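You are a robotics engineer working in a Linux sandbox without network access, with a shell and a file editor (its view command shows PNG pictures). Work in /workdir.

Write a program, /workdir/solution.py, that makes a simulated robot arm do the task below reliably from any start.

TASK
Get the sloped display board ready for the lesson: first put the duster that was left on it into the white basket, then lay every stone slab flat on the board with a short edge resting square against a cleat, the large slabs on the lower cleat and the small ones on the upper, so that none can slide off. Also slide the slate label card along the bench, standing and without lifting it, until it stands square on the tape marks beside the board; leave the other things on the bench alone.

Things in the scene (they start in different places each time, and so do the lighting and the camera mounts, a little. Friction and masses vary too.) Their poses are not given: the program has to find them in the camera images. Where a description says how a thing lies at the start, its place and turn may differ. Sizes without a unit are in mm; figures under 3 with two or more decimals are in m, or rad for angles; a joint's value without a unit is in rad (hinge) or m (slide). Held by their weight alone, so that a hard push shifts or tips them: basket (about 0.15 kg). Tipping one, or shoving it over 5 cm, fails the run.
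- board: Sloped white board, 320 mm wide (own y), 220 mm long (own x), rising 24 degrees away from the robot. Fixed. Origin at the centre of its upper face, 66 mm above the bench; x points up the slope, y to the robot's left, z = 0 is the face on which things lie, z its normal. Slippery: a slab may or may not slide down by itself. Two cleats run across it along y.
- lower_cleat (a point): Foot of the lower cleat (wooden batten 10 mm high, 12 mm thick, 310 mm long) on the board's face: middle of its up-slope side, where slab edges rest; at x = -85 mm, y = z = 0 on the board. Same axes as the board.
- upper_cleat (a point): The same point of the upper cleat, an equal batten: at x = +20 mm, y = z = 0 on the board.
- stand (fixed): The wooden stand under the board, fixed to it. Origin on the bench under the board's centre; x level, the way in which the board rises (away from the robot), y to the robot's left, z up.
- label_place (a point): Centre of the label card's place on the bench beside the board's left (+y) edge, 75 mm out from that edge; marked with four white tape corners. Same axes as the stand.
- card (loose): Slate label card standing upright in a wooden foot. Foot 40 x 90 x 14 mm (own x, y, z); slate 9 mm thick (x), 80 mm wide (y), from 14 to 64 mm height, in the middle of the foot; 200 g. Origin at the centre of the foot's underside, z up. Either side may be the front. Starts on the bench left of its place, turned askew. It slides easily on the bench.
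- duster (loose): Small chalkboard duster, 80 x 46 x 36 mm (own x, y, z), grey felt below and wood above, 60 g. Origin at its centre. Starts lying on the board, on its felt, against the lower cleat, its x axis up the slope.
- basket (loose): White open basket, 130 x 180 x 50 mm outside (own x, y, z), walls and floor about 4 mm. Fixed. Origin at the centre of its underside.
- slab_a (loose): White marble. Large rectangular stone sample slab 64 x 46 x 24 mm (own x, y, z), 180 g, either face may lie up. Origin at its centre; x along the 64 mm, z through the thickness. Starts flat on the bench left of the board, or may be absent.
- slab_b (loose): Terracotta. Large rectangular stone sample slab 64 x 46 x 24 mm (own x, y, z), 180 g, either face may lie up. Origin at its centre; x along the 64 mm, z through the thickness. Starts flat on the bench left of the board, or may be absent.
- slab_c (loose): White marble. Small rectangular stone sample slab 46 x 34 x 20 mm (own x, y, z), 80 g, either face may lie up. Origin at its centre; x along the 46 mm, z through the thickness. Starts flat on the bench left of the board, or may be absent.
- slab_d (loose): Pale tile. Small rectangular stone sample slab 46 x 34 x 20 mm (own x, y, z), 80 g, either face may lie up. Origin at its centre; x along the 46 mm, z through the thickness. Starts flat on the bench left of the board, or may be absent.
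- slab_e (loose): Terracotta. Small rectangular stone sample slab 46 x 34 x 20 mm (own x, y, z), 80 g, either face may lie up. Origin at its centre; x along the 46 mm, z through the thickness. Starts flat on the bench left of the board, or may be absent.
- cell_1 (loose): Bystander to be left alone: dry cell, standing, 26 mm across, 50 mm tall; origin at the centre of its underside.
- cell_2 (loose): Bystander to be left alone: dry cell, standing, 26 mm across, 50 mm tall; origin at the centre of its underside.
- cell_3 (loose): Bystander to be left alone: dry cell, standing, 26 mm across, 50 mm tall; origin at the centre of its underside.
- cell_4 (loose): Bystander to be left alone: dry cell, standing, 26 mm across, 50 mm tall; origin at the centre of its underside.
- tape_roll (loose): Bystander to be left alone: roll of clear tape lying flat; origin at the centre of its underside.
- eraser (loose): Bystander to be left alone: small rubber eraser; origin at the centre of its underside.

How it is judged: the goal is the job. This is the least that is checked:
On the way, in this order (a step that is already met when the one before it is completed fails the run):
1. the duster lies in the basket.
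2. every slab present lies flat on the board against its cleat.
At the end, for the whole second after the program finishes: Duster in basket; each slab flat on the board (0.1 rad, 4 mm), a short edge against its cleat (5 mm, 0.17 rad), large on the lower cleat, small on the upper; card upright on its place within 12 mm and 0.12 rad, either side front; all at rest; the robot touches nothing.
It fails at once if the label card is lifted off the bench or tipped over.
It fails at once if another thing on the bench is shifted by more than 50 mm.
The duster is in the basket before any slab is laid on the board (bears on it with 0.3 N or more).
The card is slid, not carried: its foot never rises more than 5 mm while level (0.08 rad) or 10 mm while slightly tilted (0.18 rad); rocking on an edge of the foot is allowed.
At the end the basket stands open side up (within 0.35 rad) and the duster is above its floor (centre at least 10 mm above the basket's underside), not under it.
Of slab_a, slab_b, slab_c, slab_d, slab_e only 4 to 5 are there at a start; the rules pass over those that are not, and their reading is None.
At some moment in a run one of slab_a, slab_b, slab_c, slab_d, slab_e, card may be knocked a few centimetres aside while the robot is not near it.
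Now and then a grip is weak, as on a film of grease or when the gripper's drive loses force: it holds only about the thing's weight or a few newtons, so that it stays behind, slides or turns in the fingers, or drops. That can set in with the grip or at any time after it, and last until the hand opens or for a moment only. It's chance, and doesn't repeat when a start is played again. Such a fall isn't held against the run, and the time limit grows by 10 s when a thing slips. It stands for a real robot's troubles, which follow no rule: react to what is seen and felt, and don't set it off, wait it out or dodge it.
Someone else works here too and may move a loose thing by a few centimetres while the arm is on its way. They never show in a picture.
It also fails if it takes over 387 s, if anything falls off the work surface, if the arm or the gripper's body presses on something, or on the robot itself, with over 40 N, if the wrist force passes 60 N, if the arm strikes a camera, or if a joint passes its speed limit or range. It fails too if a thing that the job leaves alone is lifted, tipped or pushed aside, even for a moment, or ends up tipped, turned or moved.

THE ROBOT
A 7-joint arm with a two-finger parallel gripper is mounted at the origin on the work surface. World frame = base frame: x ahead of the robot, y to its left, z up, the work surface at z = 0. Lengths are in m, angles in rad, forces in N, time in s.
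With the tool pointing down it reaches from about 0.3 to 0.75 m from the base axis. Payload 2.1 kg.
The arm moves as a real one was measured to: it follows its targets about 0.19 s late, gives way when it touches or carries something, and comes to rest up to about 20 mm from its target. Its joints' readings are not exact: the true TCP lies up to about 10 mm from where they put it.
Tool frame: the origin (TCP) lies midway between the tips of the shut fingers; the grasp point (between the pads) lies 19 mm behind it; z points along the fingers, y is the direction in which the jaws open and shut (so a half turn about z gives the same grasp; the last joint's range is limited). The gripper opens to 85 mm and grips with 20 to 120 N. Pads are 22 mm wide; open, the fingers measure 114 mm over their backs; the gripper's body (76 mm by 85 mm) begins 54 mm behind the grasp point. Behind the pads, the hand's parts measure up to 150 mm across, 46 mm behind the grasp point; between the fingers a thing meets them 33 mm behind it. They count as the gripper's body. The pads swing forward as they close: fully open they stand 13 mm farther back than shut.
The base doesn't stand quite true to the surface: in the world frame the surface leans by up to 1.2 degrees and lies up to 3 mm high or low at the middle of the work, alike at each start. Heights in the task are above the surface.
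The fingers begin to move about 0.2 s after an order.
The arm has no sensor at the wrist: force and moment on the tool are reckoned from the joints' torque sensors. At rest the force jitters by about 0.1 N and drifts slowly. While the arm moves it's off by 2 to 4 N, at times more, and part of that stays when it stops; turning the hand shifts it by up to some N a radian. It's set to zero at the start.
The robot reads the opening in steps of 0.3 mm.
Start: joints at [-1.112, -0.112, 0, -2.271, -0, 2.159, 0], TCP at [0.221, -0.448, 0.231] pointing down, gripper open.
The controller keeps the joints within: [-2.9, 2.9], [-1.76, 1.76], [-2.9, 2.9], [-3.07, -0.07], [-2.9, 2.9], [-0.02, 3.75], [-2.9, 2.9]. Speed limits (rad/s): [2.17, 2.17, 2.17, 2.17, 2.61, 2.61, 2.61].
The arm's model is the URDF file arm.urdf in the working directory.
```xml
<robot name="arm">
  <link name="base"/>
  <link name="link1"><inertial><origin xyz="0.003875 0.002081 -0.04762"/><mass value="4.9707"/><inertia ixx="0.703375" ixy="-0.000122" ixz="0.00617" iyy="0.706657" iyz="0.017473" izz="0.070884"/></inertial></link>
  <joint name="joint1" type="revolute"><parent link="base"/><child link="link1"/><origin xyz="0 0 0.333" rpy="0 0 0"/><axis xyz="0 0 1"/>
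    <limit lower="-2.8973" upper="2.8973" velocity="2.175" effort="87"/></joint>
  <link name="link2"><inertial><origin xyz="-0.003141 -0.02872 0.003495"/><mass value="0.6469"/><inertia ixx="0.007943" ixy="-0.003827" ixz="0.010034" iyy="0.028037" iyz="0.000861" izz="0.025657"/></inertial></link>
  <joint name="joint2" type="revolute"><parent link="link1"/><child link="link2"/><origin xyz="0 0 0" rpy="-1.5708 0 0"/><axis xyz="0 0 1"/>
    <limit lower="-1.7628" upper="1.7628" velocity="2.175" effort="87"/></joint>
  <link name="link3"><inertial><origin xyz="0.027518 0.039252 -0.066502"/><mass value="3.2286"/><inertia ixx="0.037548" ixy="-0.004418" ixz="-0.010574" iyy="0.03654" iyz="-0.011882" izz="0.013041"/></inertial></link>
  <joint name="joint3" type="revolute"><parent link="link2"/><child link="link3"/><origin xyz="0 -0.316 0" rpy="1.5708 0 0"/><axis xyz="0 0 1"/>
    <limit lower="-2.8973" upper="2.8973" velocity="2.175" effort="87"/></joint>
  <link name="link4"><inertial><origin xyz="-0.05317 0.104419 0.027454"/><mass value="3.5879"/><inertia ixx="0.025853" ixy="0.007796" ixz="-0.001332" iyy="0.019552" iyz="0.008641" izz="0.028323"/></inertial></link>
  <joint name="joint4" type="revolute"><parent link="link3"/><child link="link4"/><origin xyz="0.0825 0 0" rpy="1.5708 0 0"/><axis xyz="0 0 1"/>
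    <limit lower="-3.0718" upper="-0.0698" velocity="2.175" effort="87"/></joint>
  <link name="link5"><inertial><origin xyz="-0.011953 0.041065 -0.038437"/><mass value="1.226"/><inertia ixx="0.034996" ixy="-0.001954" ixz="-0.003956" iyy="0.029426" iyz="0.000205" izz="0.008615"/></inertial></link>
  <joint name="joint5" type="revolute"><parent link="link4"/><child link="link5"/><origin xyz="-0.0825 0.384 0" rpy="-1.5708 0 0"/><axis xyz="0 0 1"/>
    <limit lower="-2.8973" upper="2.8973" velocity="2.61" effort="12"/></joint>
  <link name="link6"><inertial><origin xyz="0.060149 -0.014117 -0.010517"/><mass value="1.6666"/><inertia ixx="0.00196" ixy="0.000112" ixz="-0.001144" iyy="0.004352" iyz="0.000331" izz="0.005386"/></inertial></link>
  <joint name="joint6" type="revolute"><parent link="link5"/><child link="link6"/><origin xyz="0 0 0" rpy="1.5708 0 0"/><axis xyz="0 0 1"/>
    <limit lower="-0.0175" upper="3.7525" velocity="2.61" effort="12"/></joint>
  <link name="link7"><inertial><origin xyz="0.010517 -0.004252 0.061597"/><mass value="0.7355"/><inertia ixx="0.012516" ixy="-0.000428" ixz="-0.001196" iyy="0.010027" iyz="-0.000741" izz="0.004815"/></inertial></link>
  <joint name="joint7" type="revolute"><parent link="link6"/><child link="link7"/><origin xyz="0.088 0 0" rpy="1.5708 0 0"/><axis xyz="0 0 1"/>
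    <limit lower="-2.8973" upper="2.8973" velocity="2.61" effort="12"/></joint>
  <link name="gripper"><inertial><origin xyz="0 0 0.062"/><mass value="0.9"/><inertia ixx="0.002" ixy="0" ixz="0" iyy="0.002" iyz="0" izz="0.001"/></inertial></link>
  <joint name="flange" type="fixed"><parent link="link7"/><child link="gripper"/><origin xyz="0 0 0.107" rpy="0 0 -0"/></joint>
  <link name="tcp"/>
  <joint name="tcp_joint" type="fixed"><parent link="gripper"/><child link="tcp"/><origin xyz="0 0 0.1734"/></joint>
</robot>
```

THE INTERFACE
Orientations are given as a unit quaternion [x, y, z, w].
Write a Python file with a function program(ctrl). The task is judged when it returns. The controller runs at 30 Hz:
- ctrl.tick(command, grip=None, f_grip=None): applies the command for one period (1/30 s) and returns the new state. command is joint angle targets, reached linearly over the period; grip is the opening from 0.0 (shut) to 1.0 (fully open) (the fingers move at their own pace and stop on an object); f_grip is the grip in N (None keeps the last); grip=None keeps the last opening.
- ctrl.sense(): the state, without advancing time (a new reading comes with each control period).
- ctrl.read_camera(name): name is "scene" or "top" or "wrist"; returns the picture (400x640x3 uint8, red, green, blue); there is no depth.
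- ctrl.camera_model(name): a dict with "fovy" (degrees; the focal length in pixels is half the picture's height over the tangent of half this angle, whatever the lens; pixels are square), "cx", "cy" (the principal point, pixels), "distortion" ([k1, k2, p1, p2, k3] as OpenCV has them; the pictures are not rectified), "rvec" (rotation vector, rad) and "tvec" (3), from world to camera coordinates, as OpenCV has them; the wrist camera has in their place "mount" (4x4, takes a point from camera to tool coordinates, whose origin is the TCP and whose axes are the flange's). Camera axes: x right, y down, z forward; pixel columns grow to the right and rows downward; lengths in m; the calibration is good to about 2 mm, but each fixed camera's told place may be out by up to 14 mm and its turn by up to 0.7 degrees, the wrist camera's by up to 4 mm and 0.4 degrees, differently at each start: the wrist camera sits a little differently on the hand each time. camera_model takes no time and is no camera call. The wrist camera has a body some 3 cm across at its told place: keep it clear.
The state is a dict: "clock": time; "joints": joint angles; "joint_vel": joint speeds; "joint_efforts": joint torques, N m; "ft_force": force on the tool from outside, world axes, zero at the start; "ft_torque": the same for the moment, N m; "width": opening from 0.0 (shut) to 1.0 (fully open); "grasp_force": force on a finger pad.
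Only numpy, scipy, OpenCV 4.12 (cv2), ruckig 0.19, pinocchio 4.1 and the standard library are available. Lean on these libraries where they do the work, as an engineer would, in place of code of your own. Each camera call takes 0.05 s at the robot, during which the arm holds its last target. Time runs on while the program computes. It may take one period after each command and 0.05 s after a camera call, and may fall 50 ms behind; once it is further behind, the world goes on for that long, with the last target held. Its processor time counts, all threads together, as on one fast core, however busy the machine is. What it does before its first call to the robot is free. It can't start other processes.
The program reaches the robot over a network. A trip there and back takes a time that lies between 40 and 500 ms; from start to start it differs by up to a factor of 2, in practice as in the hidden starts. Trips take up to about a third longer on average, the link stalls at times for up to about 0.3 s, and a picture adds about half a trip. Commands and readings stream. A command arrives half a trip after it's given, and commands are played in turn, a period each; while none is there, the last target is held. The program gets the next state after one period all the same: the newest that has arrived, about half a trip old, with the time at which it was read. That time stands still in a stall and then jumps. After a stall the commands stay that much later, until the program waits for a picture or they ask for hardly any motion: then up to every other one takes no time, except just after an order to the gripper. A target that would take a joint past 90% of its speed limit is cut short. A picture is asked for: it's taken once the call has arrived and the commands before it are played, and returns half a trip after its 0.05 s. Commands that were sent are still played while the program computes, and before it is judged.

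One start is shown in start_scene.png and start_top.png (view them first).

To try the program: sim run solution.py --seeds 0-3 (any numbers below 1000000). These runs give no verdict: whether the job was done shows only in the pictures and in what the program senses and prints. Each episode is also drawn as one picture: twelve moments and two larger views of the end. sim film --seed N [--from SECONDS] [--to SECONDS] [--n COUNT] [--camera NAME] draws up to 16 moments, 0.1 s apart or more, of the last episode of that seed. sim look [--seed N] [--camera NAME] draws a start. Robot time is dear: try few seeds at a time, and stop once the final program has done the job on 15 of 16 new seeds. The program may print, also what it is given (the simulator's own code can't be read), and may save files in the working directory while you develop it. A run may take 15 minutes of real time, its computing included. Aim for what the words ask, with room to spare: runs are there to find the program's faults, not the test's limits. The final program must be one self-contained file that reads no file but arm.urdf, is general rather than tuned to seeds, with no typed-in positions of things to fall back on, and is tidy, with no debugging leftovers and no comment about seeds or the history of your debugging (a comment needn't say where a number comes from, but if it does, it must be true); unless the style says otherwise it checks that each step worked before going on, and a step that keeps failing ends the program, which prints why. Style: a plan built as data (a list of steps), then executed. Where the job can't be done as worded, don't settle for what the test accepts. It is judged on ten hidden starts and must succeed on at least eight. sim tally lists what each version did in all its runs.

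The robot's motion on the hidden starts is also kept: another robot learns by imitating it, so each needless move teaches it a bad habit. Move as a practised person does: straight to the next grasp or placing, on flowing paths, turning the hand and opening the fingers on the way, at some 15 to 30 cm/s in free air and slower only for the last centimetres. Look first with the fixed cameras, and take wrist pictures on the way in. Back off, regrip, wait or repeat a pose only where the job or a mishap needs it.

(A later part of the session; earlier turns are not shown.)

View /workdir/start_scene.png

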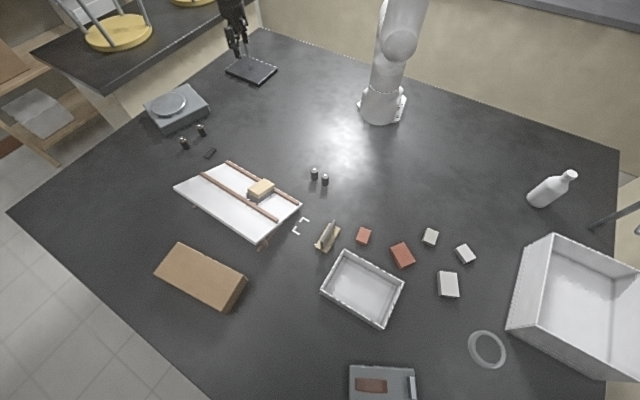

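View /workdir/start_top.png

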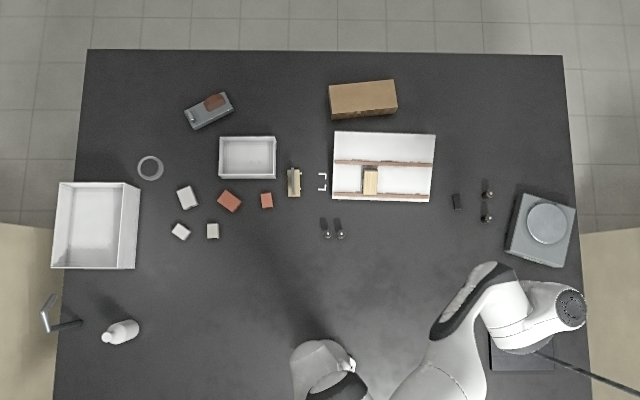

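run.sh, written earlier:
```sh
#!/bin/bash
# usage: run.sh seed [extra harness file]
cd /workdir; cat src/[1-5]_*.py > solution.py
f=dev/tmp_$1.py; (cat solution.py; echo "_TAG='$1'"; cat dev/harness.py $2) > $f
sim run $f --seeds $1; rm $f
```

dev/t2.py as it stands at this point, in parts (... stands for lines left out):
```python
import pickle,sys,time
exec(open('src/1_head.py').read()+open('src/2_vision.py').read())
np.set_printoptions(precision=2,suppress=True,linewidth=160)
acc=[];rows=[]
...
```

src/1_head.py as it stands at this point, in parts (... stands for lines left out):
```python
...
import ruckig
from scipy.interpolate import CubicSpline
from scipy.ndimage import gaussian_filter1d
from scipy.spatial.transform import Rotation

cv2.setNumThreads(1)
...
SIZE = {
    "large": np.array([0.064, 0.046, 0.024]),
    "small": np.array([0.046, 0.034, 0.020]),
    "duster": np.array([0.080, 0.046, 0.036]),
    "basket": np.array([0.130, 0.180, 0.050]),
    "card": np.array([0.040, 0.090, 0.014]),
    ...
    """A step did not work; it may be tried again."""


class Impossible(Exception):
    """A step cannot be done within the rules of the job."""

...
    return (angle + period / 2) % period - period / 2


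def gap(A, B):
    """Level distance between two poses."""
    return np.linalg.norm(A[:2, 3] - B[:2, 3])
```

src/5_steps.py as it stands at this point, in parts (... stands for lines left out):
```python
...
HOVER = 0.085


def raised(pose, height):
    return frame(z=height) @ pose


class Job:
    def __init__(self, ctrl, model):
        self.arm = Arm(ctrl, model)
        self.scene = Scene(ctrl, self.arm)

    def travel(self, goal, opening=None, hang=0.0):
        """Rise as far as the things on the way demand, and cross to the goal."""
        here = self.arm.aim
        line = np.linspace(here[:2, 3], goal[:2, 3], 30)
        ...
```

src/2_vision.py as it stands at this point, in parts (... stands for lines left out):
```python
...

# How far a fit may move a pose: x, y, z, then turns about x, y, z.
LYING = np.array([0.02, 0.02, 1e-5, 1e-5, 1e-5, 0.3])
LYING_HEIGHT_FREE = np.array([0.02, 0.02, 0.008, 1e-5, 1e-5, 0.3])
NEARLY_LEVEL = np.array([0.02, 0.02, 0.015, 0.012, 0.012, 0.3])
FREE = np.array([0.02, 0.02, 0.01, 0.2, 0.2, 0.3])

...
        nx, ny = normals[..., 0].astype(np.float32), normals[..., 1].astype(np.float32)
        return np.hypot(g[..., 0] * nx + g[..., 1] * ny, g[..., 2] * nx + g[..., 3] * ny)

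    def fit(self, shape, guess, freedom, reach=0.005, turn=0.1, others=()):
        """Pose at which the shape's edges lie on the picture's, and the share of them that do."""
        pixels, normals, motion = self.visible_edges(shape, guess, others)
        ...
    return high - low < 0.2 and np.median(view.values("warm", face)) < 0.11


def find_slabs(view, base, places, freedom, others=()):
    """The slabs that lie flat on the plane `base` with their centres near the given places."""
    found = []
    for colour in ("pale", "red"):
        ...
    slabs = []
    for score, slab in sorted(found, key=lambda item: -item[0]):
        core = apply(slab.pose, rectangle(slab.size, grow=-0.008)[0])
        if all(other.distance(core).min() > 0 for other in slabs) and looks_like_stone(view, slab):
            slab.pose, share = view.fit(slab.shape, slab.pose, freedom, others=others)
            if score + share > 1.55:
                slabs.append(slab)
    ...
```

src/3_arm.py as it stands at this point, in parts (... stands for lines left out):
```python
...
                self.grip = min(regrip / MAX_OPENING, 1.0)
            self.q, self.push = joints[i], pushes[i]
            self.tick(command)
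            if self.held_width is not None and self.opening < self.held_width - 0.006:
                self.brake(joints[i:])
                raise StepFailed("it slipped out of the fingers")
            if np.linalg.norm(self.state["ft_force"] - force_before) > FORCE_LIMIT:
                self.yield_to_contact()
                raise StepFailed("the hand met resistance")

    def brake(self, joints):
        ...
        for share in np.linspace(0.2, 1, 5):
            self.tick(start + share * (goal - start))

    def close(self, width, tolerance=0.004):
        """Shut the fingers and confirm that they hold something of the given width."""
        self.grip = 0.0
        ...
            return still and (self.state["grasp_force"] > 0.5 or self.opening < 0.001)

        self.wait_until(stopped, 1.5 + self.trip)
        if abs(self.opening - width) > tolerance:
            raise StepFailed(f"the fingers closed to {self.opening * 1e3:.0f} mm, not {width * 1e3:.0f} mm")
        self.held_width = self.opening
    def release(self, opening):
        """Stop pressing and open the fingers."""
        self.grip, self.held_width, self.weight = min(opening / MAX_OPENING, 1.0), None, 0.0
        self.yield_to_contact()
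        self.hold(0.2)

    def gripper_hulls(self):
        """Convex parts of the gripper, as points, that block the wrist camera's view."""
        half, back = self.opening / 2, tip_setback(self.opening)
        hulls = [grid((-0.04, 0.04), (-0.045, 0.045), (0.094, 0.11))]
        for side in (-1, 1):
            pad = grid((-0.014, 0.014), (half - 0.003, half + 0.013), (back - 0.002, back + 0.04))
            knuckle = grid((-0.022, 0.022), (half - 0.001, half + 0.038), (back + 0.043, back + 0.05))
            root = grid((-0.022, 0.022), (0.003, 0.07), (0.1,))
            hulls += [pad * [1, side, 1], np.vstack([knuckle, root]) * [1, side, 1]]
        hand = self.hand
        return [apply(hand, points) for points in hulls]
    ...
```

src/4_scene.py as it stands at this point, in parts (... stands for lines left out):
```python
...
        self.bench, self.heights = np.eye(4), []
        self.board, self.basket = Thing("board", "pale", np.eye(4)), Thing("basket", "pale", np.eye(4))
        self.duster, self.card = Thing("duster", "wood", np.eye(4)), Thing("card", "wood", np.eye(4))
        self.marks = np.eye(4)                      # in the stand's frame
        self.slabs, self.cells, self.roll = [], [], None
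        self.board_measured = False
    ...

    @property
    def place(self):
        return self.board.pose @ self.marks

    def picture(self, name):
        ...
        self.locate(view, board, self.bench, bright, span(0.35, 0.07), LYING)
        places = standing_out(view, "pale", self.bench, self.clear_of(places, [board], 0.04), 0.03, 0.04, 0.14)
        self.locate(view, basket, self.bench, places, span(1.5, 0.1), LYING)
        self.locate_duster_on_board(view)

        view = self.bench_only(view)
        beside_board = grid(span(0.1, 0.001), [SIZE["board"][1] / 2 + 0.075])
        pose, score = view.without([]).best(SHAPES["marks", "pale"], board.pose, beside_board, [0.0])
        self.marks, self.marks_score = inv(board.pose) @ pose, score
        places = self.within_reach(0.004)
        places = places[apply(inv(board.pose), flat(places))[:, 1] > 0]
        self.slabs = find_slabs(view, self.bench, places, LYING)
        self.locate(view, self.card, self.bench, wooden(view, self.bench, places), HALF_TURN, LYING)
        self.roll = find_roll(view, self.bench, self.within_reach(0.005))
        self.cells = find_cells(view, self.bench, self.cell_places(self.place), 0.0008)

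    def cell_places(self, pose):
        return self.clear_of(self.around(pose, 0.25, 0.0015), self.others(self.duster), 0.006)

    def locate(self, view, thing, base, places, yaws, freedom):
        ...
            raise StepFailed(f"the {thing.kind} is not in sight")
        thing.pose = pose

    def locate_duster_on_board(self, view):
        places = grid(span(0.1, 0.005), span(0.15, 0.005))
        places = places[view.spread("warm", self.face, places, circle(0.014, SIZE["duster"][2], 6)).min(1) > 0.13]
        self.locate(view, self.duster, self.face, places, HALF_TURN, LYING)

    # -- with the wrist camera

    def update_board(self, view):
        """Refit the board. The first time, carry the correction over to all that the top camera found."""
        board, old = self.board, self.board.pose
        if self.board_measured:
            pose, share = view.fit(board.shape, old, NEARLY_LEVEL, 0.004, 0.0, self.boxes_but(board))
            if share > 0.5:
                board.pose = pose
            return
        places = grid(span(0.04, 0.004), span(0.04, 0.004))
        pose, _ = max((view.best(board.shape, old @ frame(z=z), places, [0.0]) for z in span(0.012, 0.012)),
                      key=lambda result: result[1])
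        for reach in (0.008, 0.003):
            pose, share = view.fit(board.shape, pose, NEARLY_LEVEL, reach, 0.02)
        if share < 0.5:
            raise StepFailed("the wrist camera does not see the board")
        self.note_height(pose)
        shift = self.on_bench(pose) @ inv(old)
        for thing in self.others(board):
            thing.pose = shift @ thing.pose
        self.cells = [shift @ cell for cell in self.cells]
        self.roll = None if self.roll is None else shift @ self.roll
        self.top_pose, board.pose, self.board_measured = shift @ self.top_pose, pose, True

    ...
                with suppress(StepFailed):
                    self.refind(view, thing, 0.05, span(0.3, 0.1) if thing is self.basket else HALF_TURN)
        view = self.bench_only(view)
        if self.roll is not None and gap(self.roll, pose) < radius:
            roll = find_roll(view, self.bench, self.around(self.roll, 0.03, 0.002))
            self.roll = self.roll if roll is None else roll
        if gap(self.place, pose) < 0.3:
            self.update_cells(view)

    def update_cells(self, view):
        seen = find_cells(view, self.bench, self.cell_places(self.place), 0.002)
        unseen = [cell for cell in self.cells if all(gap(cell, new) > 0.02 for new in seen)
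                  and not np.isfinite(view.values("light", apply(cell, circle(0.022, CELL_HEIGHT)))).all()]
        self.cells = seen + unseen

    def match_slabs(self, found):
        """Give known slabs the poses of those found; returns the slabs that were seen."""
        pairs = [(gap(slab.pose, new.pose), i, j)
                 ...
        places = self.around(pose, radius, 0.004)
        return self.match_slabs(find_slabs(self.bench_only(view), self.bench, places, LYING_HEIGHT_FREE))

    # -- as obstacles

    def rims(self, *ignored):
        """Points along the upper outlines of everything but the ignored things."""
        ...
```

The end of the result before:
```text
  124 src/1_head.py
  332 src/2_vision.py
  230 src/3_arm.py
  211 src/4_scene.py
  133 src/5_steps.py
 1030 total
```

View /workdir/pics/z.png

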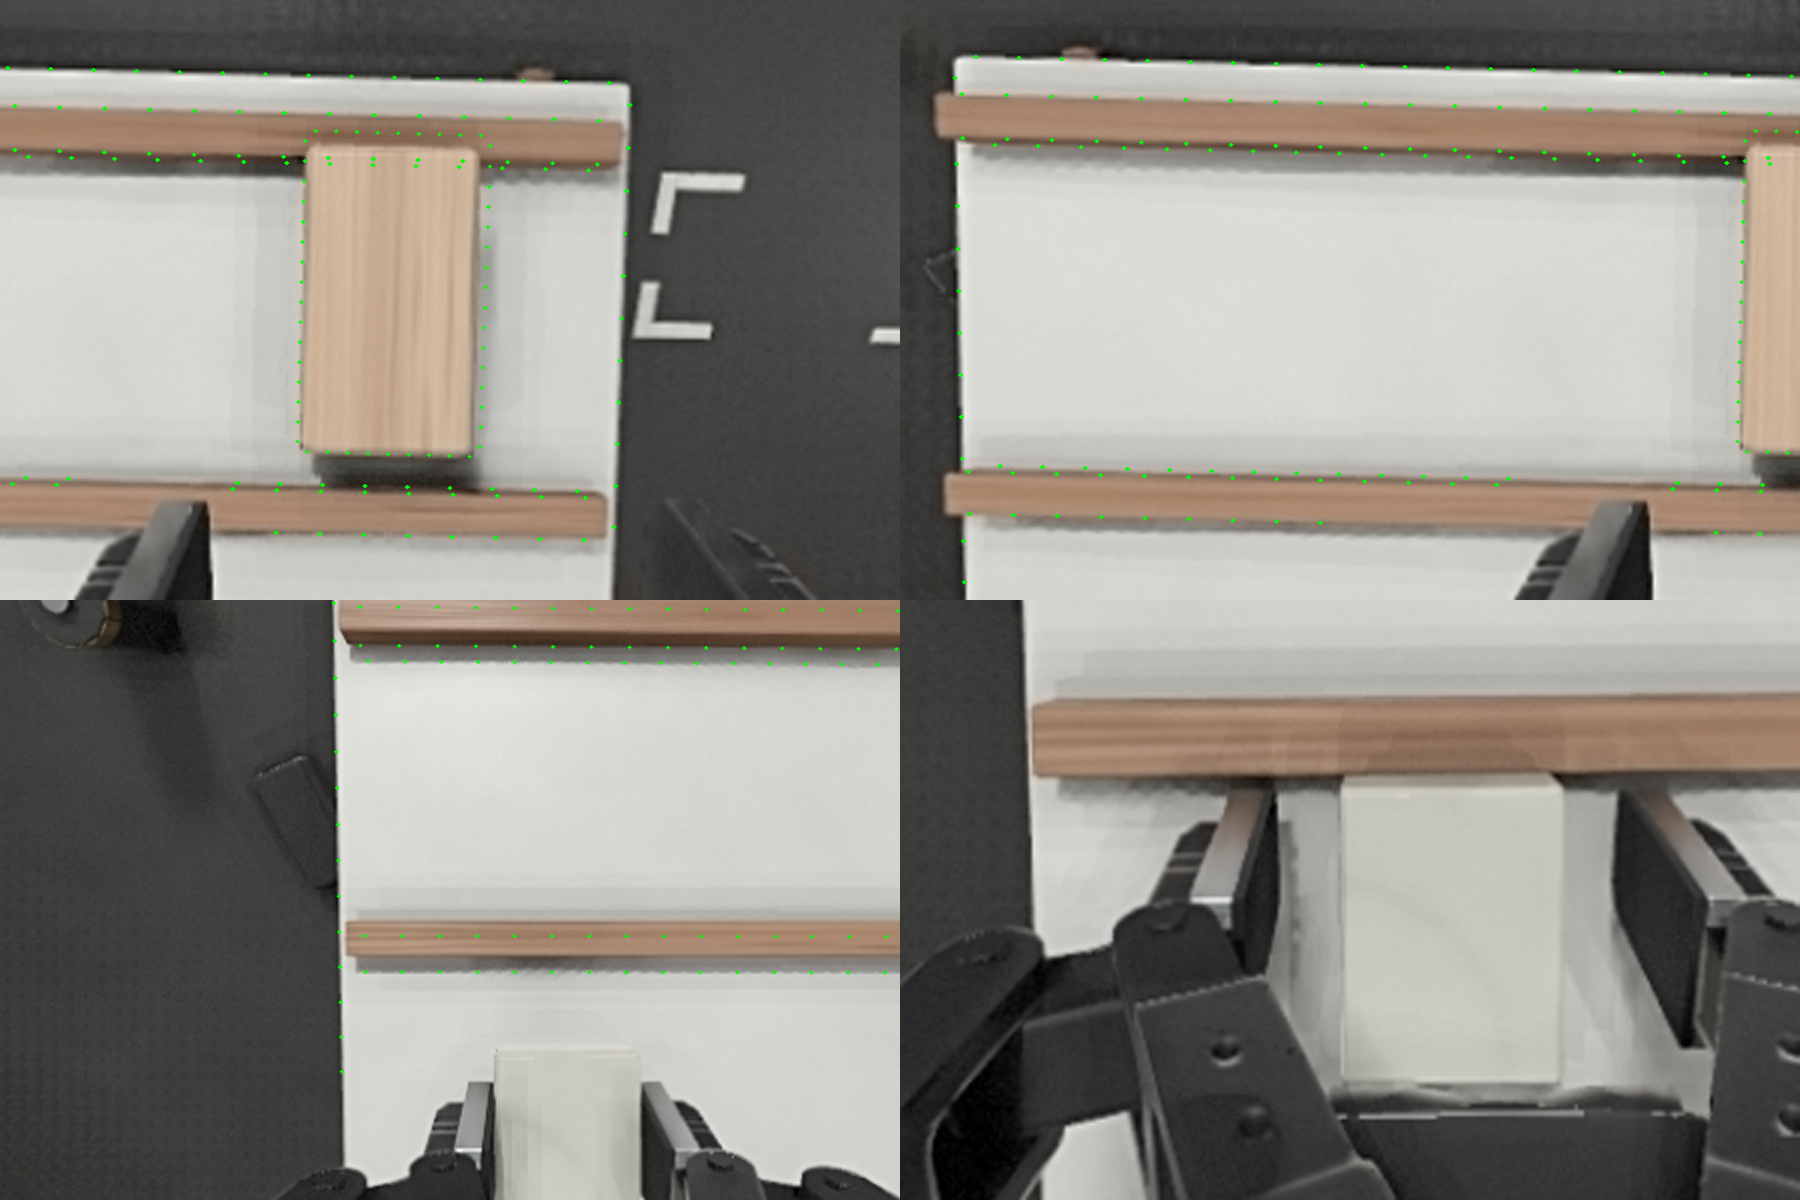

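```bash
cd /workdir; python3 - <<'E'
p='src/1_head.py'; s=open(p).read()
s=s.replace('''    "duster": np.array([0.080, 0.046, 0.036]),''','''    "duster": np.array([0.076, 0.043, 0.036]),      # its wooden back; the felt is a little larger''')
s=s.replace('''from scipy.spatial.transform''','''from scipy.optimize import differential_evolution\nfrom scipy.spatial.transform''')
s=s.replace('''def gap(A, B):''','''def raised(pose, height):
    return frame(z=height) @ pose


def turned_towards(pose, yaw):
    """The pose, or the same after a half turn, whichever is nearer to the yaw."""
    return pose if np.cos(yaw_of(pose) - yaw) >= 0 else pose @ frame(yaw=np.pi)


def gap(A, B):''')
open(p,'w').write(s)

p='src/2_vision.py'; s=open(p).read()
s=s.replace('''FREE = np.array''','''STEADY = np.array([0.02, 0.02, 0.005, 0.003, 0.003, 0.02])
IN_FINGERS = np.array([0.01, 0.004, 0.006, 1e-5, 0.15, 0.01])
FREE = np.array''')
s=s.replace('''    def fit(self, shape''','''    def search_edges(self, size, base, places, yaws):
        """Like search, for a box that may have the colour of its ground: all four upper edges must show."""
        points, outward = rectangle(size, size[2], step=size[1] / 5)
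        sides = np.unique(outward, axis=0, return_inverse=True)[1].ravel()
        scores = []
        for yaw in yaws:
            pixels = self.project(apply(base, flat(places)[:, None] + apply(frame(yaw=yaw), points)))
            middle = base @ frame(*places.mean(0), yaw=yaw)
            along = self.project(apply(middle, points + 0.001 * np.cross([0, 0, 1], outward))) \\
                - self.project(apply(middle, points))
            along /= np.linalg.norm(along, axis=1, keepdims=True)
            strength = np.maximum(self.edge_strength(pixels, along[:, ::-1] * [1, -1])
                                  - self.edge_strength(pixels, along), 0)
            votes = np.where(np.isfinite(self.sample(self.features["light"], pixels)), strength / (strength + 2), 0.1)
            scores.append(np.prod([votes[:, sides == side].mean(1) for side in range(4)], 0) ** 0.25)
        return np.max(scores, 0), np.asarray(yaws)[np.argmax(scores, 0)]

    def fit(self, shape''')
s=s.replace('''def find_slabs(view, base, places, freedom, others=()):
    """The slabs that lie flat on the plane `base` with their centres near the given places."""''','''def find_slabs(view, base, places, freedom):
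    """The slabs that lie flat on the dark plane `base` with their centres near the given places."""''')
s=s.replace("view.fit(slab.shape, slab.pose, freedom, others=others)","view.fit(slab.shape, slab.pose, freedom)")
s=s.replace('''        if all(other.distance(core).min() > 0 for other in slabs) and looks_like_stone(view, slab):''','''        if all(other.distance(core).min() > 0 for other in slabs) and looks_like_stone(view, slab) \\
                and view.share_in_sight(slab.shape, slab.pose) > 0.7:''')
open(p,'w').write(s)

p='src/3_arm.py'; s=open(p).read()
a=s.index('        hulls = [grid((-0.04'); b=s.index('            hulls += [pad')
s=s[:a]+'''        hulls = [grid((-0.021, 0.03), (-0.045, 0.045), (0.086, 0.11))]
        for side in (-1, 1):
            pad = grid((-0.01, 0.012), (half - 0.001, half + 0.011), (back, back + 0.04))
            knuckle = grid((-0.012, 0.02), (half + 0.002, half + 0.036), (back + 0.045,))
            root = grid((-0.02, 0.02), (0.008, 0.06), (0.1,))
'''+s[b:]
s=s.replace('''    def close(self, width, tolerance=0.004):''','''    def close(self, width):''').replace("abs(self.opening - width) > tolerance","not -0.005 < self.opening - width < 0.004")
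s=s.replace('''        self.yield_to_contact()
        self.hold(0.2)''','''        if self.push.any():
            self.yield_to_contact()
        self.hold(0.25)''')
s=s.replace('''                self.brake(joints[i:])
                raise StepFailed("it slipped out of the fingers")''','''                where = self.hand
                self.brake(joints[i:])
                raise Dropped(where)''')
s=s.replace("self.opening < self.held_width - 0.006","self.opening < self.held_width - min(0.006, self.held_width / 2)")
open(p,'w').write(s)

p='src/1_head.py'; s=open(p).read()
s=s.replace('''class Impossible''','''class Dropped(StepFailed):
    def __init__(self, hand):
        super().__init__("it slipped out of the fingers")
        self.hand = hand


class Impossible''')
open(p,'w').write(s)

p='src/4_scene.py'; s=open(p).read()
s=s.replace('''        pose, score = view.without([]).best(SHAPES["marks", "pale"], board.pose, beside_board, [0.0])
        self.marks, self.marks_score = inv(board.pose) @ pose, score
''','''        pose, score = view.best(SHAPES["marks", "pale"], board.pose, beside_board, [0.0])
        self.marks = inv(board.pose) @ pose if score > 0.05 else None
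''')
s=s.replace("self.marks = np.eye(4)                      # in","self.marks = None                           # in")
s=s.replace('''        return self.board.pose @ self.marks''','''        if self.marks is None:
            raise Impossible("the tape marks are hidden")
        return self.board.pose @ self.marks''')
s=s.replace("self.cell_places(self.place), 0.0008","self.cell_places(), 0.0008").replace("self.cell_places(self.place), 0.002","self.cell_places(), 0.002")
s=s.replace('''    def cell_places(self, pose):
        return self.clear_of(self.around(pose, 0.25, 0.0015), self.others(self.duster), 0.006)''','''    def cell_places(self):
        """Where a cell would be in the way: around the board's lower left corner."""
        return self.around(self.board.pose @ frame(-0.1, 0.2), 0.25, 0.0015)''')
s=s.replace("self.cells = find_cells(view, self.bench, self.cell_places(), 0.0008)","self.update_cells(view, 0.0008)")
a=s.index('        if gap(self.place, pose) < 0.3:'); b=s.index('    def match_slabs')
s=s[:a]+'''        self.update_cells(view)

    def update_cells(self, view, terminal=0.002):
        seen = [cell for cell in find_cells(view, self.bench, self.cell_places(), terminal)
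                if all(thing.distance(cell[:3, 3]) > 0.004 for thing in self.others(self.duster))]
        unseen = [cell for cell in self.cells if all(gap(cell, new) > 0.02 for new in seen)]
        self.cells = seen + unseen

'''+s[b:]
a=s.index('    def update_board'); b=s.index('        self.note_height(pose)\n        shift')
s=s[:a]+'''    def update_board(self, view):
        """Refit the board. The first time, carry the correction over to all that the top camera found."""
        board, old = self.board, self.board.pose
        radius, heights, freedom = (0.016, [0], STEADY) if self.board_measured else (0.04, (-0.012, 0, 0.012), NEARLY_LEVEL)
        places = grid(span(radius, 0.004), span(radius, 0.004))
        shape, hiding = board.shape, [box for thing in self.others(board) if self.on_board(thing) for box in thing.boxes]
        scores = np.array([view.search(shape, raised(old, z), places, [0.0])[0] for z in heights])
        level = scores.max(1).argmax()
        plateau = places[scores[level] > 0.95 * scores.max()]
        pose = raised(old, heights[level]) @ frame(*plateau[np.linalg.norm(plateau, axis=1).argmin()])
        for reach in (0.009, 0.003):
            pose, share = view.fit(shape, pose, freedom, reach, 0.02, hiding)
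        if share < 0.5:
            raise StepFailed("the wrist camera does not see the board")
        if self.board_measured:
            for thing in self.others(board):
                if self.on_board(thing):
                    thing.pose = pose @ inv(old) @ thing.pose
            board.pose = pose
            return
'''+s[b:]
s=s.replace('''    # -- as obstacles
''','''    def confirm(self, view, slab):
        """Whether a slab on the board still shows near its known pose, which is then refined."""
        local = inv(self.face) @ slab.pose
        guess = self.face @ frame(*local[:2, 3], yaw=yaw_of(local))
        pose, share = view.fit(slab.shape, guess, LYING, 0.005, 0.08, self.boxes_but(slab))
        if share > 0.5 and looks_like_stone(view, Thing(slab.kind, slab.colour, pose)):
            slab.pose = pose
            return True
        return False

    def find_on_white(self, view, slab, base, places):
        """Search for a slab on the board or in the basket, where it may also lean on something."""
        rest = [other for other in self.slabs if other is not slab]
        points = apply(base, flat(places))
        places = places[np.isfinite(view.values("light", points))
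                        & (np.min([other.distance(points) for other in rest], 0) > 0.01)]
        if not len(places):
            return False
        scores, yaws = view.search_edges(slab.size, base, places, np.radians(np.arange(-90, 90, 6)))
        fits = []
        for i in strongest(places, scores, 0.15, 0.008)[:5]:
            pose, share = view.fit(slab.shape, base @ frame(*places[i], yaw=yaws[i]), FREE, 0.003, 0.05,
                                   self.boxes_but(slab))
            if looks_like_stone(view, Thing(slab.kind, slab.colour, pose)):
                fits.append((share + scores[i], pose))
        quality, pose = max(fits, key=lambda fit: fit[0], default=(0, None))
        if quality > 0.9:
            slab.pose = pose
        return quality > 0.9

    def find_slab(self, view, slab, radius):
        """Search for a slab within a radius of where it is thought to be, on whatever lies there."""
        expected = slab.pose

        def near(base, size):
            places = grid(span(size[0] / 2, 0.002), span(size[1] / 2, 0.002))
            return places[np.linalg.norm(apply(base, flat(places))[:, :2] - expected[:2, 3], axis=1) < radius]

        floor = raised(self.basket.pose, 0.004)
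        searches = [lambda: slab in self.update_slabs_near(view, slab, radius + 0.05),
                    lambda: self.find_on_white(view, slab, self.face, near(self.face, self.board.size)),
                    lambda: self.find_on_white(view, slab, floor, near(floor, self.basket.size - 0.03))]
        first = 1 if self.on_board(slab) else 2 if self.in_basket(slab) else 0
        return any(search() for search in searches[first:] + searches[:first])

    def find_duster(self, view):
        """Search for the duster on the board, in the basket and on the bench."""
        duster, found = self.duster, []
        floor = raised(self.basket.pose, 0.004)
        for base, places in ((self.face, grid(span(0.1, 0.005), span(0.15, 0.005))),
                             (floor, grid(span(0.045, 0.005), span(0.07, 0.005))),
                             (self.bench, self.clear_of(self.around(duster.pose, 0.25, 0.005),
                                                        self.others(duster), 0.015))):
            core = circle(0.014, duster.size[2], 6)
            wood = (view.spread("warm", base, places, core).min(1) > 0.13) \\
                & (view.spread("reddish", base, places, core).mean(1) < 0.2)
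            found.append((*view.best(duster.shape, base, places[wood], HALF_TURN), base, places[wood]))
        _, _, base, places = max(found, key=lambda item: item[1])
        self.locate(view, duster, base, places, HALF_TURN, LYING)

    def measure_held(self, view, thing, held):
        """The thing's pose in the hand as the picture shows it; a weak grip lets it slide or turn."""
        hand = self.arm.hand
        pose, share = view.fit(thing.shape, hand @ held, IN_FINGERS, 0.006, 0.0)
        if share < 0.7:
            pivot = frame(z=0.008)
            for pitch, sunk in product((-0.45, -0.3, -0.15, 0.15, 0.3, 0.45), (0, 0.005)):
                guess = hand @ pivot @ frame(pitch=pitch) @ inv(pivot) @ raised(held, -sunk)
                other, other_share = view.fit(thing.shape, guess, IN_FINGERS, 0.008, 0.0)
                if other_share - 0.1 > share:
                    pose, share = other, other_share - 0.1
        if share < 0.45:
            return held
        seen = inv(hand) @ pose
        if share > 0.7:
            self.mount[1, 3] -= 0.7 * seen[1, 3]    # what is gripped is centred, so this is the camera's error
        return frame(seen[0, 3], 0, seen[2, 3], pitch=pin.rpy.matrixToRpy(seen[:3, :3])[1])

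    def update_marks(self, view):
        """Refine the card's place from the tape marks, if enough of them show."""
        shape, view = SHAPES["marks", "pale"], self.bench_only(view)
        view = view.without([corners(T, size + 0.003) for T, size in self.card.boxes])
        if view.share_in_sight(shape, self.place) > 0.4:
            pose, _ = view.best(shape, self.place, grid(span(0.014, 0.002), span(0.014, 0.002)), [0.0])
            pose, share = view.fit(shape, pose, STEADY, 0.003, 0.03)
            if share > 0.5:
                self.board.pose = pose @ inv(self.marks)

    # -- what is done

    def is_seated(self, slab):
        local = inv(self.face) @ slab.pose
        return (abs(local[0, 3] - slab.size[0] / 2 - CLEAT_X[slab.kind]) < 0.0035 and abs(local[1, 3]) < 0.14
                and abs(wrap(yaw_of(local))) < 0.09 and abs(local[2, 3]) < 0.004 and local[2, 2] > np.cos(0.09))

    # -- as obstacles
''')
a=s.index('    def match_slabs'); b=s.index('    def confirm')
s=s[:a]+'''    def update_slabs_near(self, view, thing, radius):
        """Refresh the slabs on the bench around a thing; returns those that were seen."""
        found = find_slabs(self.bench_only(view), self.bench, self.around(thing.pose, radius, 0.004), LYING_HEIGHT_FREE)
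        pairs = [(gap(slab.pose, new.pose), i, j)
                 for (i, slab), (j, new) in product(enumerate(self.slabs), enumerate(found))
                 if (slab.kind, slab.colour) == (new.kind, new.colour) and (slab is thing or not self.on_board(slab))]
        seen, used = [], set()
        for _, i, j in sorted(pairs):
            if self.slabs[i] not in seen and j not in used:
                self.slabs[i].pose = found[j].pose
                seen.append(self.slabs[i])
                used.add(j)
        return seen

'''+s[b:]
a=s.index('    def locate_duster_on_board'); b=s.index('    # -- with the wrist')
s=s[:a]+s[b:]
s=s.replace('''        self.locate_duster_on_board(view)
''','''        self.duster.pose = self.face
        self.find_duster(view)
''')
s=s.replace('''        if self.roll is not None and gap''','''        if self.roll is not None and gap''')
open(p,'w').write(s)
E
cat > src/5_steps.py <<'E'
# ---------------------------------------------------------------- sliding paths

def bezier(start, bends, goal, shares):
    """Paths of (x, y, yaw) from start to goal; each row of `bends` shifts the two inner control points."""
    bends = np.reshape(bends, (-1, 1, 2, 3))
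    u = np.asarray(shares)[None, :, None]
    return start + u * (goal - start) + 3 * u * (1 - u) * ((1 - u) * bends[:, :, 0] + u * bends[:, :, 1])


def footprint_room(size, poses, points):
    """Least distance from the points to a rectangle at each of the poses (x, y, yaw)."""
    poses, points = poses.astype(np.float32), points.astype(np.float32)
    dx, dy = (points[:, k] - poses[..., k, None] for k in (0, 1))
    c, s = np.cos(poses[..., 2:]), np.sin(poses[..., 2:])
    return box_distance(c * dx + s * dy, c * dy - s * dx, *size[:2].astype(np.float32) / 2).min(-1, initial=1)


def path_length(paths):
    return np.linalg.norm(np.diff(paths, axis=-2) * [1, 1, 0.06], axis=-1)


def slide_path(size, start, goal, obstacles, yaw_limits):
    """A short smooth path of (x, y, yaw) for a footprint among obstacle points; either side may end in front."""
    obstacles = obstacles[np.linalg.norm(obstacles[:, :2] - (start + goal)[:2] / 2, axis=1)
                          < np.linalg.norm((goal - start)[:2]) / 2 + 0.12]
    turn, shares, wanted = wrap(goal[2] - start[2]), np.linspace(0, 1, 24), 0.014
    options = []
    for yaw in start[2] + np.array([turn, turn - np.sign(turn) * np.pi]):
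        if not yaw_limits[0] < yaw < yaw_limits[1]:
            continue
        end = np.r_[goal[:2], yaw]
        least = min(wanted, *footprint_room(size, np.array([start, end]), obstacles)) - 0.002

        def cost(bends, end=end):
            paths = bezier(start, bends.T, end, shares)
            lack = np.maximum(wanted - footprint_room(size, paths, obstacles), 0)
            return path_length(paths).sum(1) + 600 * (lack ** 2).sum(1)

        bends = np.zeros(6)
        if footprint_room(size, bezier(start, bends, end, shares), obstacles).min() < least:
            bends = differential_evolution(cost, [(-0.12, 0.12), (-0.12, 0.12), (-1.2, 1.2)] * 2, x0=bends,
                                           popsize=6, maxiter=30, tol=0.02, polish=False, seed=0,
                                           vectorized=True, updating="deferred").x
        path = bezier(start, bends, end, np.linspace(0, 1, 100))[0]
        room = footprint_room(size, path, obstacles).min()
        if room > min(least, 0.002):
            options.append((cost(bends[:, None])[0], path))
        if room > least - 0.002:
            break
    if not options:
        raise StepFailed("there is no free way along the bench")
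    return min(options, key=lambda option: option[0])[1]


# ---------------------------------------------------------------- the steps

LEAN = np.radians(12)       # things are taken with the hand leaning by half the board's slope
REACH = 0.745               # of the flange, from the base's axis
TIP_HEIGHT = {"large": 0.008, "small": 0.007, "duster": 0.015}
WEIGHT = {"large": 1.8, "small": 0.8, "duster": 0.6}
SLOTS = {"large": (-0.05, 0.05), "small": (-0.085, 0.0, 0.085)}
HOVER = 0.085
BASKET_SHIFT_LIMIT = 0.045
CARD_OFFSET_LIMIT = 0.0105

Grasp = namedtuple("Grasp", "hand opening room")


def within_reach(hand):
    return np.linalg.norm(apply(hand, [0, 0, 0.28])[:2]) < REACH


class Job:
    def __init__(self, ctrl, model):
        self.arm = Arm(ctrl, model)
        self.scene = Scene(ctrl, self.arm)
        self.carried = None
        self.basket_shifted = 0.0

    # -- moving and gripping

    def travel(self, goal, opening=None):
        """Rise as far as the things on the way demand, and cross to the goal."""
        here, rims = self.arm.aim, self.scene.rims(self.carried)
        distances = np.linalg.norm(rims[:, None, :2] - np.linspace(here[:2, 3], goal[:2, 3], 30), axis=2)
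        hang = 0.0 if self.carried is None else 0.005 + TIP_HEIGHT[self.carried.kind]
        height = rims[distances.min(1) < 0.07, 2].max(initial=0.03) + hang + 0.025
        far = gap(here, goal) > 0.08
        rise = (max(height, min(goal[2, 3], here[2, 3] + 0.06)) if far else min(height, goal[2, 3])) - here[2, 3]
        legs, blend = [], 0.0
        if rise > 0.005:
            close_by = rims[distances[:, 0] < 0.065, 2].max(initial=0.0) + hang - here[2, 3]
            legs.append(Leg(raised(here, rise)))
            blend = rise - np.clip(close_by - 0.025, 0.006, rise)
        if far and goal[2, 3] < height:
            legs += [Leg(raised(goal, height - goal[2, 3]), FAST, blend), Leg(goal, APPROACH, 0.07)]
        else:
            legs.append(Leg(goal, FAST, blend))
        self.arm.move(*legs, regrip=opening)

    def grasp_for(self, thing, ignored=()):
        """The grasp across the thing's short side that leaves the fingers most room."""
        scene, width = self.scene, thing.size[1]
        pose = turned_towards(thing.pose, yaw_of(scene.board.pose))
        rims = scene.rims(thing, *ignored)
        rims = rims[np.linalg.norm(rims[:, :2] - pose[:2, 3], axis=1) < 0.12]
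        lean = next((lean for lean in LEAN * np.array([1, 0.67, 0.33]) if within_reach(pose @ frame(pitch=lean))), 0)
        options = []
        for margin, along in product((0.012, 0.009, 0.006), (0, -0.005, 0.005, -0.009, 0.009)):
            hand = pose @ frame(along, 0, TIP_HEIGHT[thing.kind] - tip_setback(width), pitch=lean)
            room = min(finger_room(hand, width + 2 * margin, rims), margin)
            options.append((room - 0.3 * abs(along), Grasp(hand, width + 2 * margin, room)))
        return max(options, key=lambda option: option[0])[1]

    def approach(self, choose_grasp, look, height=HOVER):
        """Come to a stop above a grasp and measure it; follow the thing if it has been moved far."""
        grasp = choose_grasp()
        for _ in range(3):
            self.travel(raised(grasp.hand, height), grasp.opening)
            look(self.scene.picture("wrist"))
            expected, grasp = grasp, choose_grasp()
            if gap(expected.hand, grasp.hand) < 0.035 and np.cos(yaw_of(expected.hand) - yaw_of(grasp.hand)) > 0.9:
                break
        return grasp

    def take(self, grasp, width):
        """Go down on a grasp and grip."""
        arm = self.arm
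        arm.grip = grasp.opening / MAX_OPENING
        above = arm.aim[2, 3] - grasp.hand[2, 3]
        aside = gap(arm.aim, grasp.hand) > 0.015
        arm.move(Leg(raised(grasp.hand, min(above, 0.06 if aside else 0.035)), APPROACH), Leg(grasp.hand, 0.1, 0.022))
        arm.close(width)

    def pick_up(self, thing, grasp):
        """Grip a thing to carry it; returns its pose in the hand."""
        self.take(grasp, thing.size[1])
        self.arm.weight, self.carried = WEIGHT[thing.kind], thing
        held = turned_towards(inv(self.arm.hand) @ thing.pose, 0)
        return frame(held[0, 3], 0, held[2, 3], pitch=pin.rpy.matrixToRpy(held[:3, :3])[1])

    def let_go(self, opening):
        self.arm.release(opening)
        self.carried = None

    # -- the duster

    def stow_duster(self, duster):
        arm, scene = self.arm, self.scene

        def look(view):
            if scene.on_board(duster):
                scene.update_board(view)
            scene.find_duster(view)
            scene.update_cells(scene.bench_only(view))

        def over_floor():
            floor = turned_towards(scene.basket.pose, yaw_of(scene.board.pose))
            hands = (floor @ frame(z=0.007 + 0.04 * np.sin(tilt), pitch=-tilt) @ inv(held) for tilt in span(0.3, 0.05)[6:])
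            return next((hand for hand in hands if within_reach(hand)), floor @ frame(z=0.022) @ inv(held))

        held = self.pick_up(duster, self.approach(lambda: self.grasp_for(duster), look, 0.11))
        self.travel(raised(over_floor(), HOVER))
        view = scene.picture("wrist")
        held = scene.measure_held(view, duster, held)
        scene.refind(view.without([corners(*box) for box in duster.shape.at(arm.hand @ held)]),
                     scene.basket, 0.06, span(0.3, 0.1))
        scene.note_height(scene.basket.pose)
        hand = over_floor()
        arm.move(Leg(raised(hand, 0.055), APPROACH), Leg(raised(hand, 0.015), APPROACH, 0.02), Leg(hand, 0.06, 0.015))
        duster.pose = hand @ held
        self.let_go(duster.size[1] + 0.024)
        if not scene.duster_shows_in_basket(scene.picture("wrist")):
            raise StepFailed("the duster is not in the basket")

    # -- the slabs

    def free_slot(self, slab):
        """Where along its cleat the slab goes: the farthest regular slot that is free, or else the widest gap."""
        scene, x = self.scene, CLEAT_X[slab.kind] + slab.size[0] / 2
        rest = [other for other in scene.slabs if other is not slab and scene.on_board(other)]

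        def room(y):
            outline = apply(scene.face @ frame(x, y), rectangle(slab.size)[0])
            return min([0.03] + [other.distance(outline).min() for other in rest])

        return max((*SLOTS[slab.kind], *span(0.125, 0.005)), key=room)

    def lay_slab(self, slab):
        arm, scene = self.arm, self.scene

        def look(view):
            if scene.on_board(slab):
                scene.update_board(view)
            if not scene.find_slab(view, slab, 0.07):
                raise StepFailed("the slab is not where it was")
            if not scene.on_board(slab) and not scene.in_basket(slab):
                scene.note_height(slab.pose)
                scene.update_neighbours(view, slab.pose, 0.11)

        def at(up_slope, above):
            return scene.face @ frame(CLEAT_X[slab.kind] + slab.size[0] / 2 + up_slope, y, above) @ inv(held)

        grasp = self.approach(lambda: self.grasp_for(slab), look)
        held, y = self.pick_up(slab, grasp), self.free_slot(slab)
        self.travel(at(0.013, 0.055))
        view = scene.picture("wrist")
        held = scene.measure_held(view, slab, held)
        slab.pose = arm.hand @ held
        scene.update_board(view)
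        down_slope, inward = -scene.face[:3, 0], -scene.face[:3, 2]
        arm.move(Leg(at(0.013, 0.011), APPROACH),
                 Leg(at(0.011, -0.002), GENTLE, 0.008, 3.5 * inward),
                 Leg(at(-0.007, -0.002), GENTLE, 0.003, 3.5 * inward + 4.5 * down_slope))
        arm.settle()
        slab.pose = arm.hand @ held
        print('  seated', np.round((inv(at(0, 0)@held) @ slab.pose)[:3, 3] * 1e3, 1), np.round(pin.rpy.matrixToRpy((inv(scene.face)@slab.pose)[:3,:3]),3))
        self.let_go(slab.size[1] + 0.022)
        view = scene.picture("wrist")
        scene.update_board(view)
        if not (scene.confirm(view, slab) and scene.is_seated(slab)):
            print('  NOT CONFIRMED')
        print('  seen  ', np.round((inv(at(0, 0)@held) @ slab.pose)[:3, 3] * 1e3, 1), np.round(pin.rpy.matrixToRpy((inv(scene.face)@slab.pose)[:3,:3]),3))

    # -- sliding along the bench

    def slide(self, path, held, speed, press):
        """Slide what is gripped along a path of (x, y, yaw), pressing it lightly on the bench."""
        arm, bench = self.arm, self.scene.bench
        along = np.r_[0, np.cumsum(path_length(path))]
        share = progress(along[-1], speed)
        rows = np.array([np.interp(share * along[-1], along, column) for column in path.T]).T
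        hands = [bench @ frame(x, y, yaw=yaw) @ inv(held) for x, y, yaw in rows]
        # Start from the arm's present aim, and fade into the path.
        lead = pin.log6(inv(hands[0]) @ arm.aim).vector
        fade = np.clip(1 - np.arange(len(rows)) / min(15, len(rows) - 1), 0, 1)
        hands = [hand @ pin.exp6(lead * weight).homogeneous for hand, weight in zip(hands, fade)]
        drag = 1.5 * np.tanh(np.gradient(rows[:, :2], DT, axis=0) / 0.02)
        pushes = np.c_[drag, np.full(len(rows), -press)]
        arm.follow(hands, pushes + np.outer(fade ** 2, arm.push - pushes[0]))

    def level_pose(self, pose):
        local = inv(self.scene.bench) @ pose
        return np.r_[local[:2, 3], yaw_of(local)]

    def card_goal(self):
        """The pose nearest to the card's place in which it touches nothing."""
        scene, card = self.scene, self.scene.card
        place = self.level_pose(scene.place)
        moves = grid(span(0.012, 0.001), span(0.012, 0.001), span(0.06, 0.03))
        moves = moves[np.linalg.norm(moves[:, :2], axis=1) < CARD_OFFSET_LIMIT]
        rims = apply(inv(scene.bench), scene.rims(card))
        rims = rims[np.linalg.norm(rims[:, :2] - place[:2], axis=1) < 0.08]
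        room = footprint_room(card.size, place + moves, rims)
        if room.max() < 0.001 or scene.basket.distance(scene.place[:3, 3]) < 0:
            raise Impossible("something that must stay where it is stands on the tape marks")
        cost = np.linalg.norm(moves * [1, 1, 0.1], axis=1) + 3 * np.maximum(0.004 - room, 0) + (room < 0.001)
        return place + moves[cost.argmin()]

    def basket_shift(self):
        """The shortest shift that takes the basket off the tape marks, within what it may be moved."""
        scene, basket = self.scene, self.scene.basket
        field = apply(inv(scene.bench) @ scene.place, grid(span(0.02, 0.005), span(0.045, 0.005), [0]))
        start = self.level_pose(basket.pose)
        if footprint_room(basket.size, start, field) > 0.002:
            return None
        rims = apply(inv(scene.bench), scene.rims(basket, scene.duster))
        rims = rims[np.linalg.norm(rims[:, :2] - start[:2], axis=1) < 0.17]
        moves = flat(grid(span(0.046, 0.002), span(0.046, 0.002)))
        moves = moves[np.linalg.norm(moves, axis=1) < BASKET_SHIFT_LIMIT - self.basket_shifted]
        room = min(0.006, footprint_room(basket.size, start, rims) - 0.001)
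        moves = moves[footprint_room(basket.size, start + moves, rims) > room]
        freed = footprint_room(basket.size, start + moves, field)
        if freed.max(initial=-1) < 0.002 - CARD_OFFSET_LIMIT:
            raise Impossible("the basket covers the tape marks, and it may not be moved far enough to free them")
        return moves[(np.linalg.norm(moves, axis=1) + 5 * np.maximum(0.008 - freed, 0)).argmin()]

    def pinch_for(self, thing, spots, thickness, heights):
        """The best grasp on an upright sheet. The spots are poses at its foot with x along the sheet."""
        rims, options = self.scene.rims(thing), []
        rims = rims[np.linalg.norm(rims[:, :2] - thing.pose[:2, 3], axis=1) < 0.2]
        for (spot, penalty), half_turn, height, margin in product(spots, (0, np.pi), heights, (0.011, 0.007)):
            hand = thing.pose @ spot @ frame(z=height, yaw=half_turn)
            wrist = wrap(yaw_of(hand) - np.arctan2(hand[1, 3], hand[0, 3]), 2 * np.pi)
            room = min(finger_room(hand, thickness + 2 * margin, rims), margin, 0.008)
            merit = room - 0.15 * height + 0.1 * margin - penalty - 0.002 * abs(wrap(yaw_of(hand) - 0.6, 2 * np.pi))
            if abs(wrist) < 2.4 and within_reach(hand):
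                options.append((merit, Grasp(hand, thickness + 2 * margin, room)))
        if not options:
            raise StepFailed(f"the {thing.kind} is out of reach")
        return max(options, key=lambda option: option[0])[1]

    def clear_marks(self, basket):
        """If the basket stands on the tape marks, slide it off them by its wall."""
        arm, scene = self.arm, self.scene
        if self.basket_shift() is None:
            return
        x, y = basket.size[:2] / 2 - 0.002
        walls = [(frame(s * x, t, yaw=np.pi / 2), 0.02 * abs(t)) for s in (-1, 1) for t in (-0.05, 0, 0.05)]
        walls += [(frame(0, s * y), 0) for s in (-1, 1)]
        walls = [(spot, cost + 0.01 * gap(basket.pose @ spot, scene.place)) for spot, cost in walls]

        def look(view):
            scene.update_board(view)
            scene.refind(view, basket, 0.05, span(0.3, 0.1))

        grasp = self.approach(lambda: self.pinch_for(basket, walls, 0.004, (0.032,)), look)
        shift = self.basket_shift()
        if shift is None:
            return
        self.take(grasp, 0.004)
        held, start = inv(arm.hand) @ scene.on_bench(basket.pose), self.level_pose(basket.pose)
        self.slide(np.linspace(start, start + shift, 20), held, 0.06, 2.0)
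        arm.settle()
        moved = arm.hand @ held @ inv(basket.pose)
        self.basket_shifted += gap(moved @ basket.pose, basket.pose)
        basket.pose, scene.duster.pose = moved @ basket.pose, moved @ scene.duster.pose
        self.let_go(grasp.opening)
        print(f"The basket stood on the tape marks; slid it {self.basket_shifted * 1e3:.0f} mm aside.")

    def slide_card(self, card):
        arm, scene = self.arm, self.scene
        self.card_goal()
        spots = [(frame(y=along, yaw=np.pi / 2), 0.2 * abs(along)) for along in (0, -0.015, 0.015)]

        def look(view):
            scene.refind(view, card, 0.07, HALF_TURN)
            scene.note_height(card.pose)
            scene.update_neighbours(view, scene.place, 0.2)

        def route():
            start = self.level_pose(arm.hand @ held)
            wrist = arm.q[6]
            return slide_path(card.size, start, self.card_goal(), apply(inv(scene.bench), scene.rims(card)),
                              start[2] + wrist + np.array([-2.6, 2.6]))

        grasp = self.approach(lambda: self.pinch_for(card, spots, SIZE["slate"][0], (0.034, 0.042, 0.05)), look, 0.075)
        self.take(grasp, SIZE["slate"][0])
        held = inv(arm.hand) @ scene.on_bench(card.pose)
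        held = frame(held[0, 3], 0, held[2, 3], np.sign(yaw_of(held)) * np.pi / 2)
        path = route()
        left = np.cumsum(path_length(path)[::-1])[::-1]
        if left[0] > 0.05:
            self.slide(path[:np.argmax(left < 0.025)], held, SLIDING, 5.0)
        view = scene.picture("wrist")
        pose, share = view.fit(card.shape, arm.hand @ held, LYING_HEIGHT_FREE, 0.012, 0.05)
        if share < 0.4:
            raise StepFailed("the card has slipped in the fingers")
        card.pose, held = pose, inv(arm.hand) @ scene.on_bench(pose)
        scene.update_marks(view)
        scene.update_cells(scene.bench_only(view))
        self.slide(route(), held, 0.06, 5.0)
        arm.settle()
        card.pose = arm.hand @ held
        print('  card', np.round((inv(scene.place) @ card.pose)[:3, 3] * 1e3, 1), wrap(yaw_of(inv(scene.place) @ card.pose)))
        self.let_go(grasp.opening)

    def inspect(self, _):
        scene = self.scene
        self.travel(scene.board.pose @ frame(0.0, 0.07, 0.23), MAX_OPENING)
        view = scene.picture("wrist")
        scene.update_board(view)
        for slab in scene.slabs:
            print(scene.confirm(view, slab), scene.is_seated(slab), np.round((inv(scene.face)@slab.pose)[:3,3]*1e3-[CLEAT_X[slab.kind]*1e3+slab.size[0]*500,0,0],1))
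        scene.refind(view, scene.card, 0.07, HALF_TURN)
        scene.update_marks(view)
        print('  card', np.round((inv(scene.place) @ scene.card.pose)[:3, 3] * 1e3, 1), wrap(yaw_of(inv(scene.place) @ scene.card.pose)))


def program(ctrl):
    job = Job(ctrl, pin.buildModelFromUrdf("arm.urdf"))
    job.scene.survey()
    job.stow_duster(job.scene.duster)
    for slab in job.scene.slabs:
        job.lay_slab(slab)
    job.clear_marks(job.scene.basket)
    job.slide_card(job.scene.card)
    job.inspect(None)
E
python3 - <<'E'
p='/workdir/src/4_scene.py'; s=open(p).read()
s=s.replace('''    def is_seated''','''    def duster_shows_in_basket(self, view):
        """Whether the picture shows enough of the duster's wood inside the basket's walls."""
        step = 0.004
        inside = apply(self.basket.pose, grid(span(0.06, step), span(0.085, step), [0.038]))
        return np.sum(view.values("warm", inside) > 0.13) * step ** 2 > 0.25 * np.prod(self.duster.size[:2])

    def is_seated''')
open(p,'w').write(s)
E
dev/run.sh 0; python3 dev/show.py 0
```

```text
seed 0: ran (11.87 s, 0.51 s of it while the program computed)
  peaks (forces smoothed over 0.04 s; joint_speed as a share of its limit): {'wrist_N': 7.02, 'joint_speed': 0.44}
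  printed:
    Traceback (most recent call last):
      File "/workdir/dev/tmp_0.py", line 1441, in program
        try: _program(ctrl)
             ~~~~~~~~^^^^^^
      File "/workdir/dev/tmp_0.py", line 1411, in program
        job.stow_duster(job.scene.duster)
        ~~~~~~~~~~~~~~~^^^^^^^^^^^^^^^^^^
      File "/workdir/dev/tmp_0.py", line 1204, in stow_duster
        scene.refind(view.without([corners(*box) for box in duster.shape.at(arm.hand @ held)]),
        ~~~~~~~~~~~~^^^^^^^^^^^^^^^^^^^^^^^^^^^^^^^^^^^^^^^^^^^^^^^^^^^^^^^^^^^^^^^^^^^^^^^^^^^
      File "/workdir/dev/tmp_0.py", line 881, in refind
        self.locate(view, thing, self.bench, places, yaw_of(thing.pose) + yaws, LYING_HEIGHT_FREE)
                                                                                ^^^^^^^^^^^^^^^^^
    NameError: name 'LYING_HEIGHT_FREE' is not defined. Did you mean: 'LYING_HEIGHT_STEADY'?
seed 0 drawn, picture: /workdir/pics/film_67_0.png
1 run
0 0.3 err [-0. -0.  0.]  board:0.89[-2.9 -4.8 -0. ] basket:0.93[-1.4 -3.5  0. ] duster:0.87[ 5.5 -7.1  0. ] small:0.89[-1.8 -1.1  0. ] large:0.90[ 0.4  1.4 -0. ] small:0.85[ 1.6 -2.2  0. ] large:0.84[ 1.3 -1.9 -0. ] small:0.98[ 2.8 -0.1 -0. ] large:0.69[ 0.8  3.4 -0. ] small:0.43[0.4 8.7 0. ] card:0.87[0.3 0.8 0. ]
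1 3.7 err [-0.4  0.9 -2.1]  board:0.94[ 1.1 -1.   1.8] board:0.92[ 0.1  0.  -0.2] duster:0.87[4.9 1.  0. ]
2 8.9 err [ 1.1 -1.   0.2]  duster:1.00[-0.6  0.3  0.1]
heights [[ 638.2]
 [-298. ]
 [   1.6]]
```

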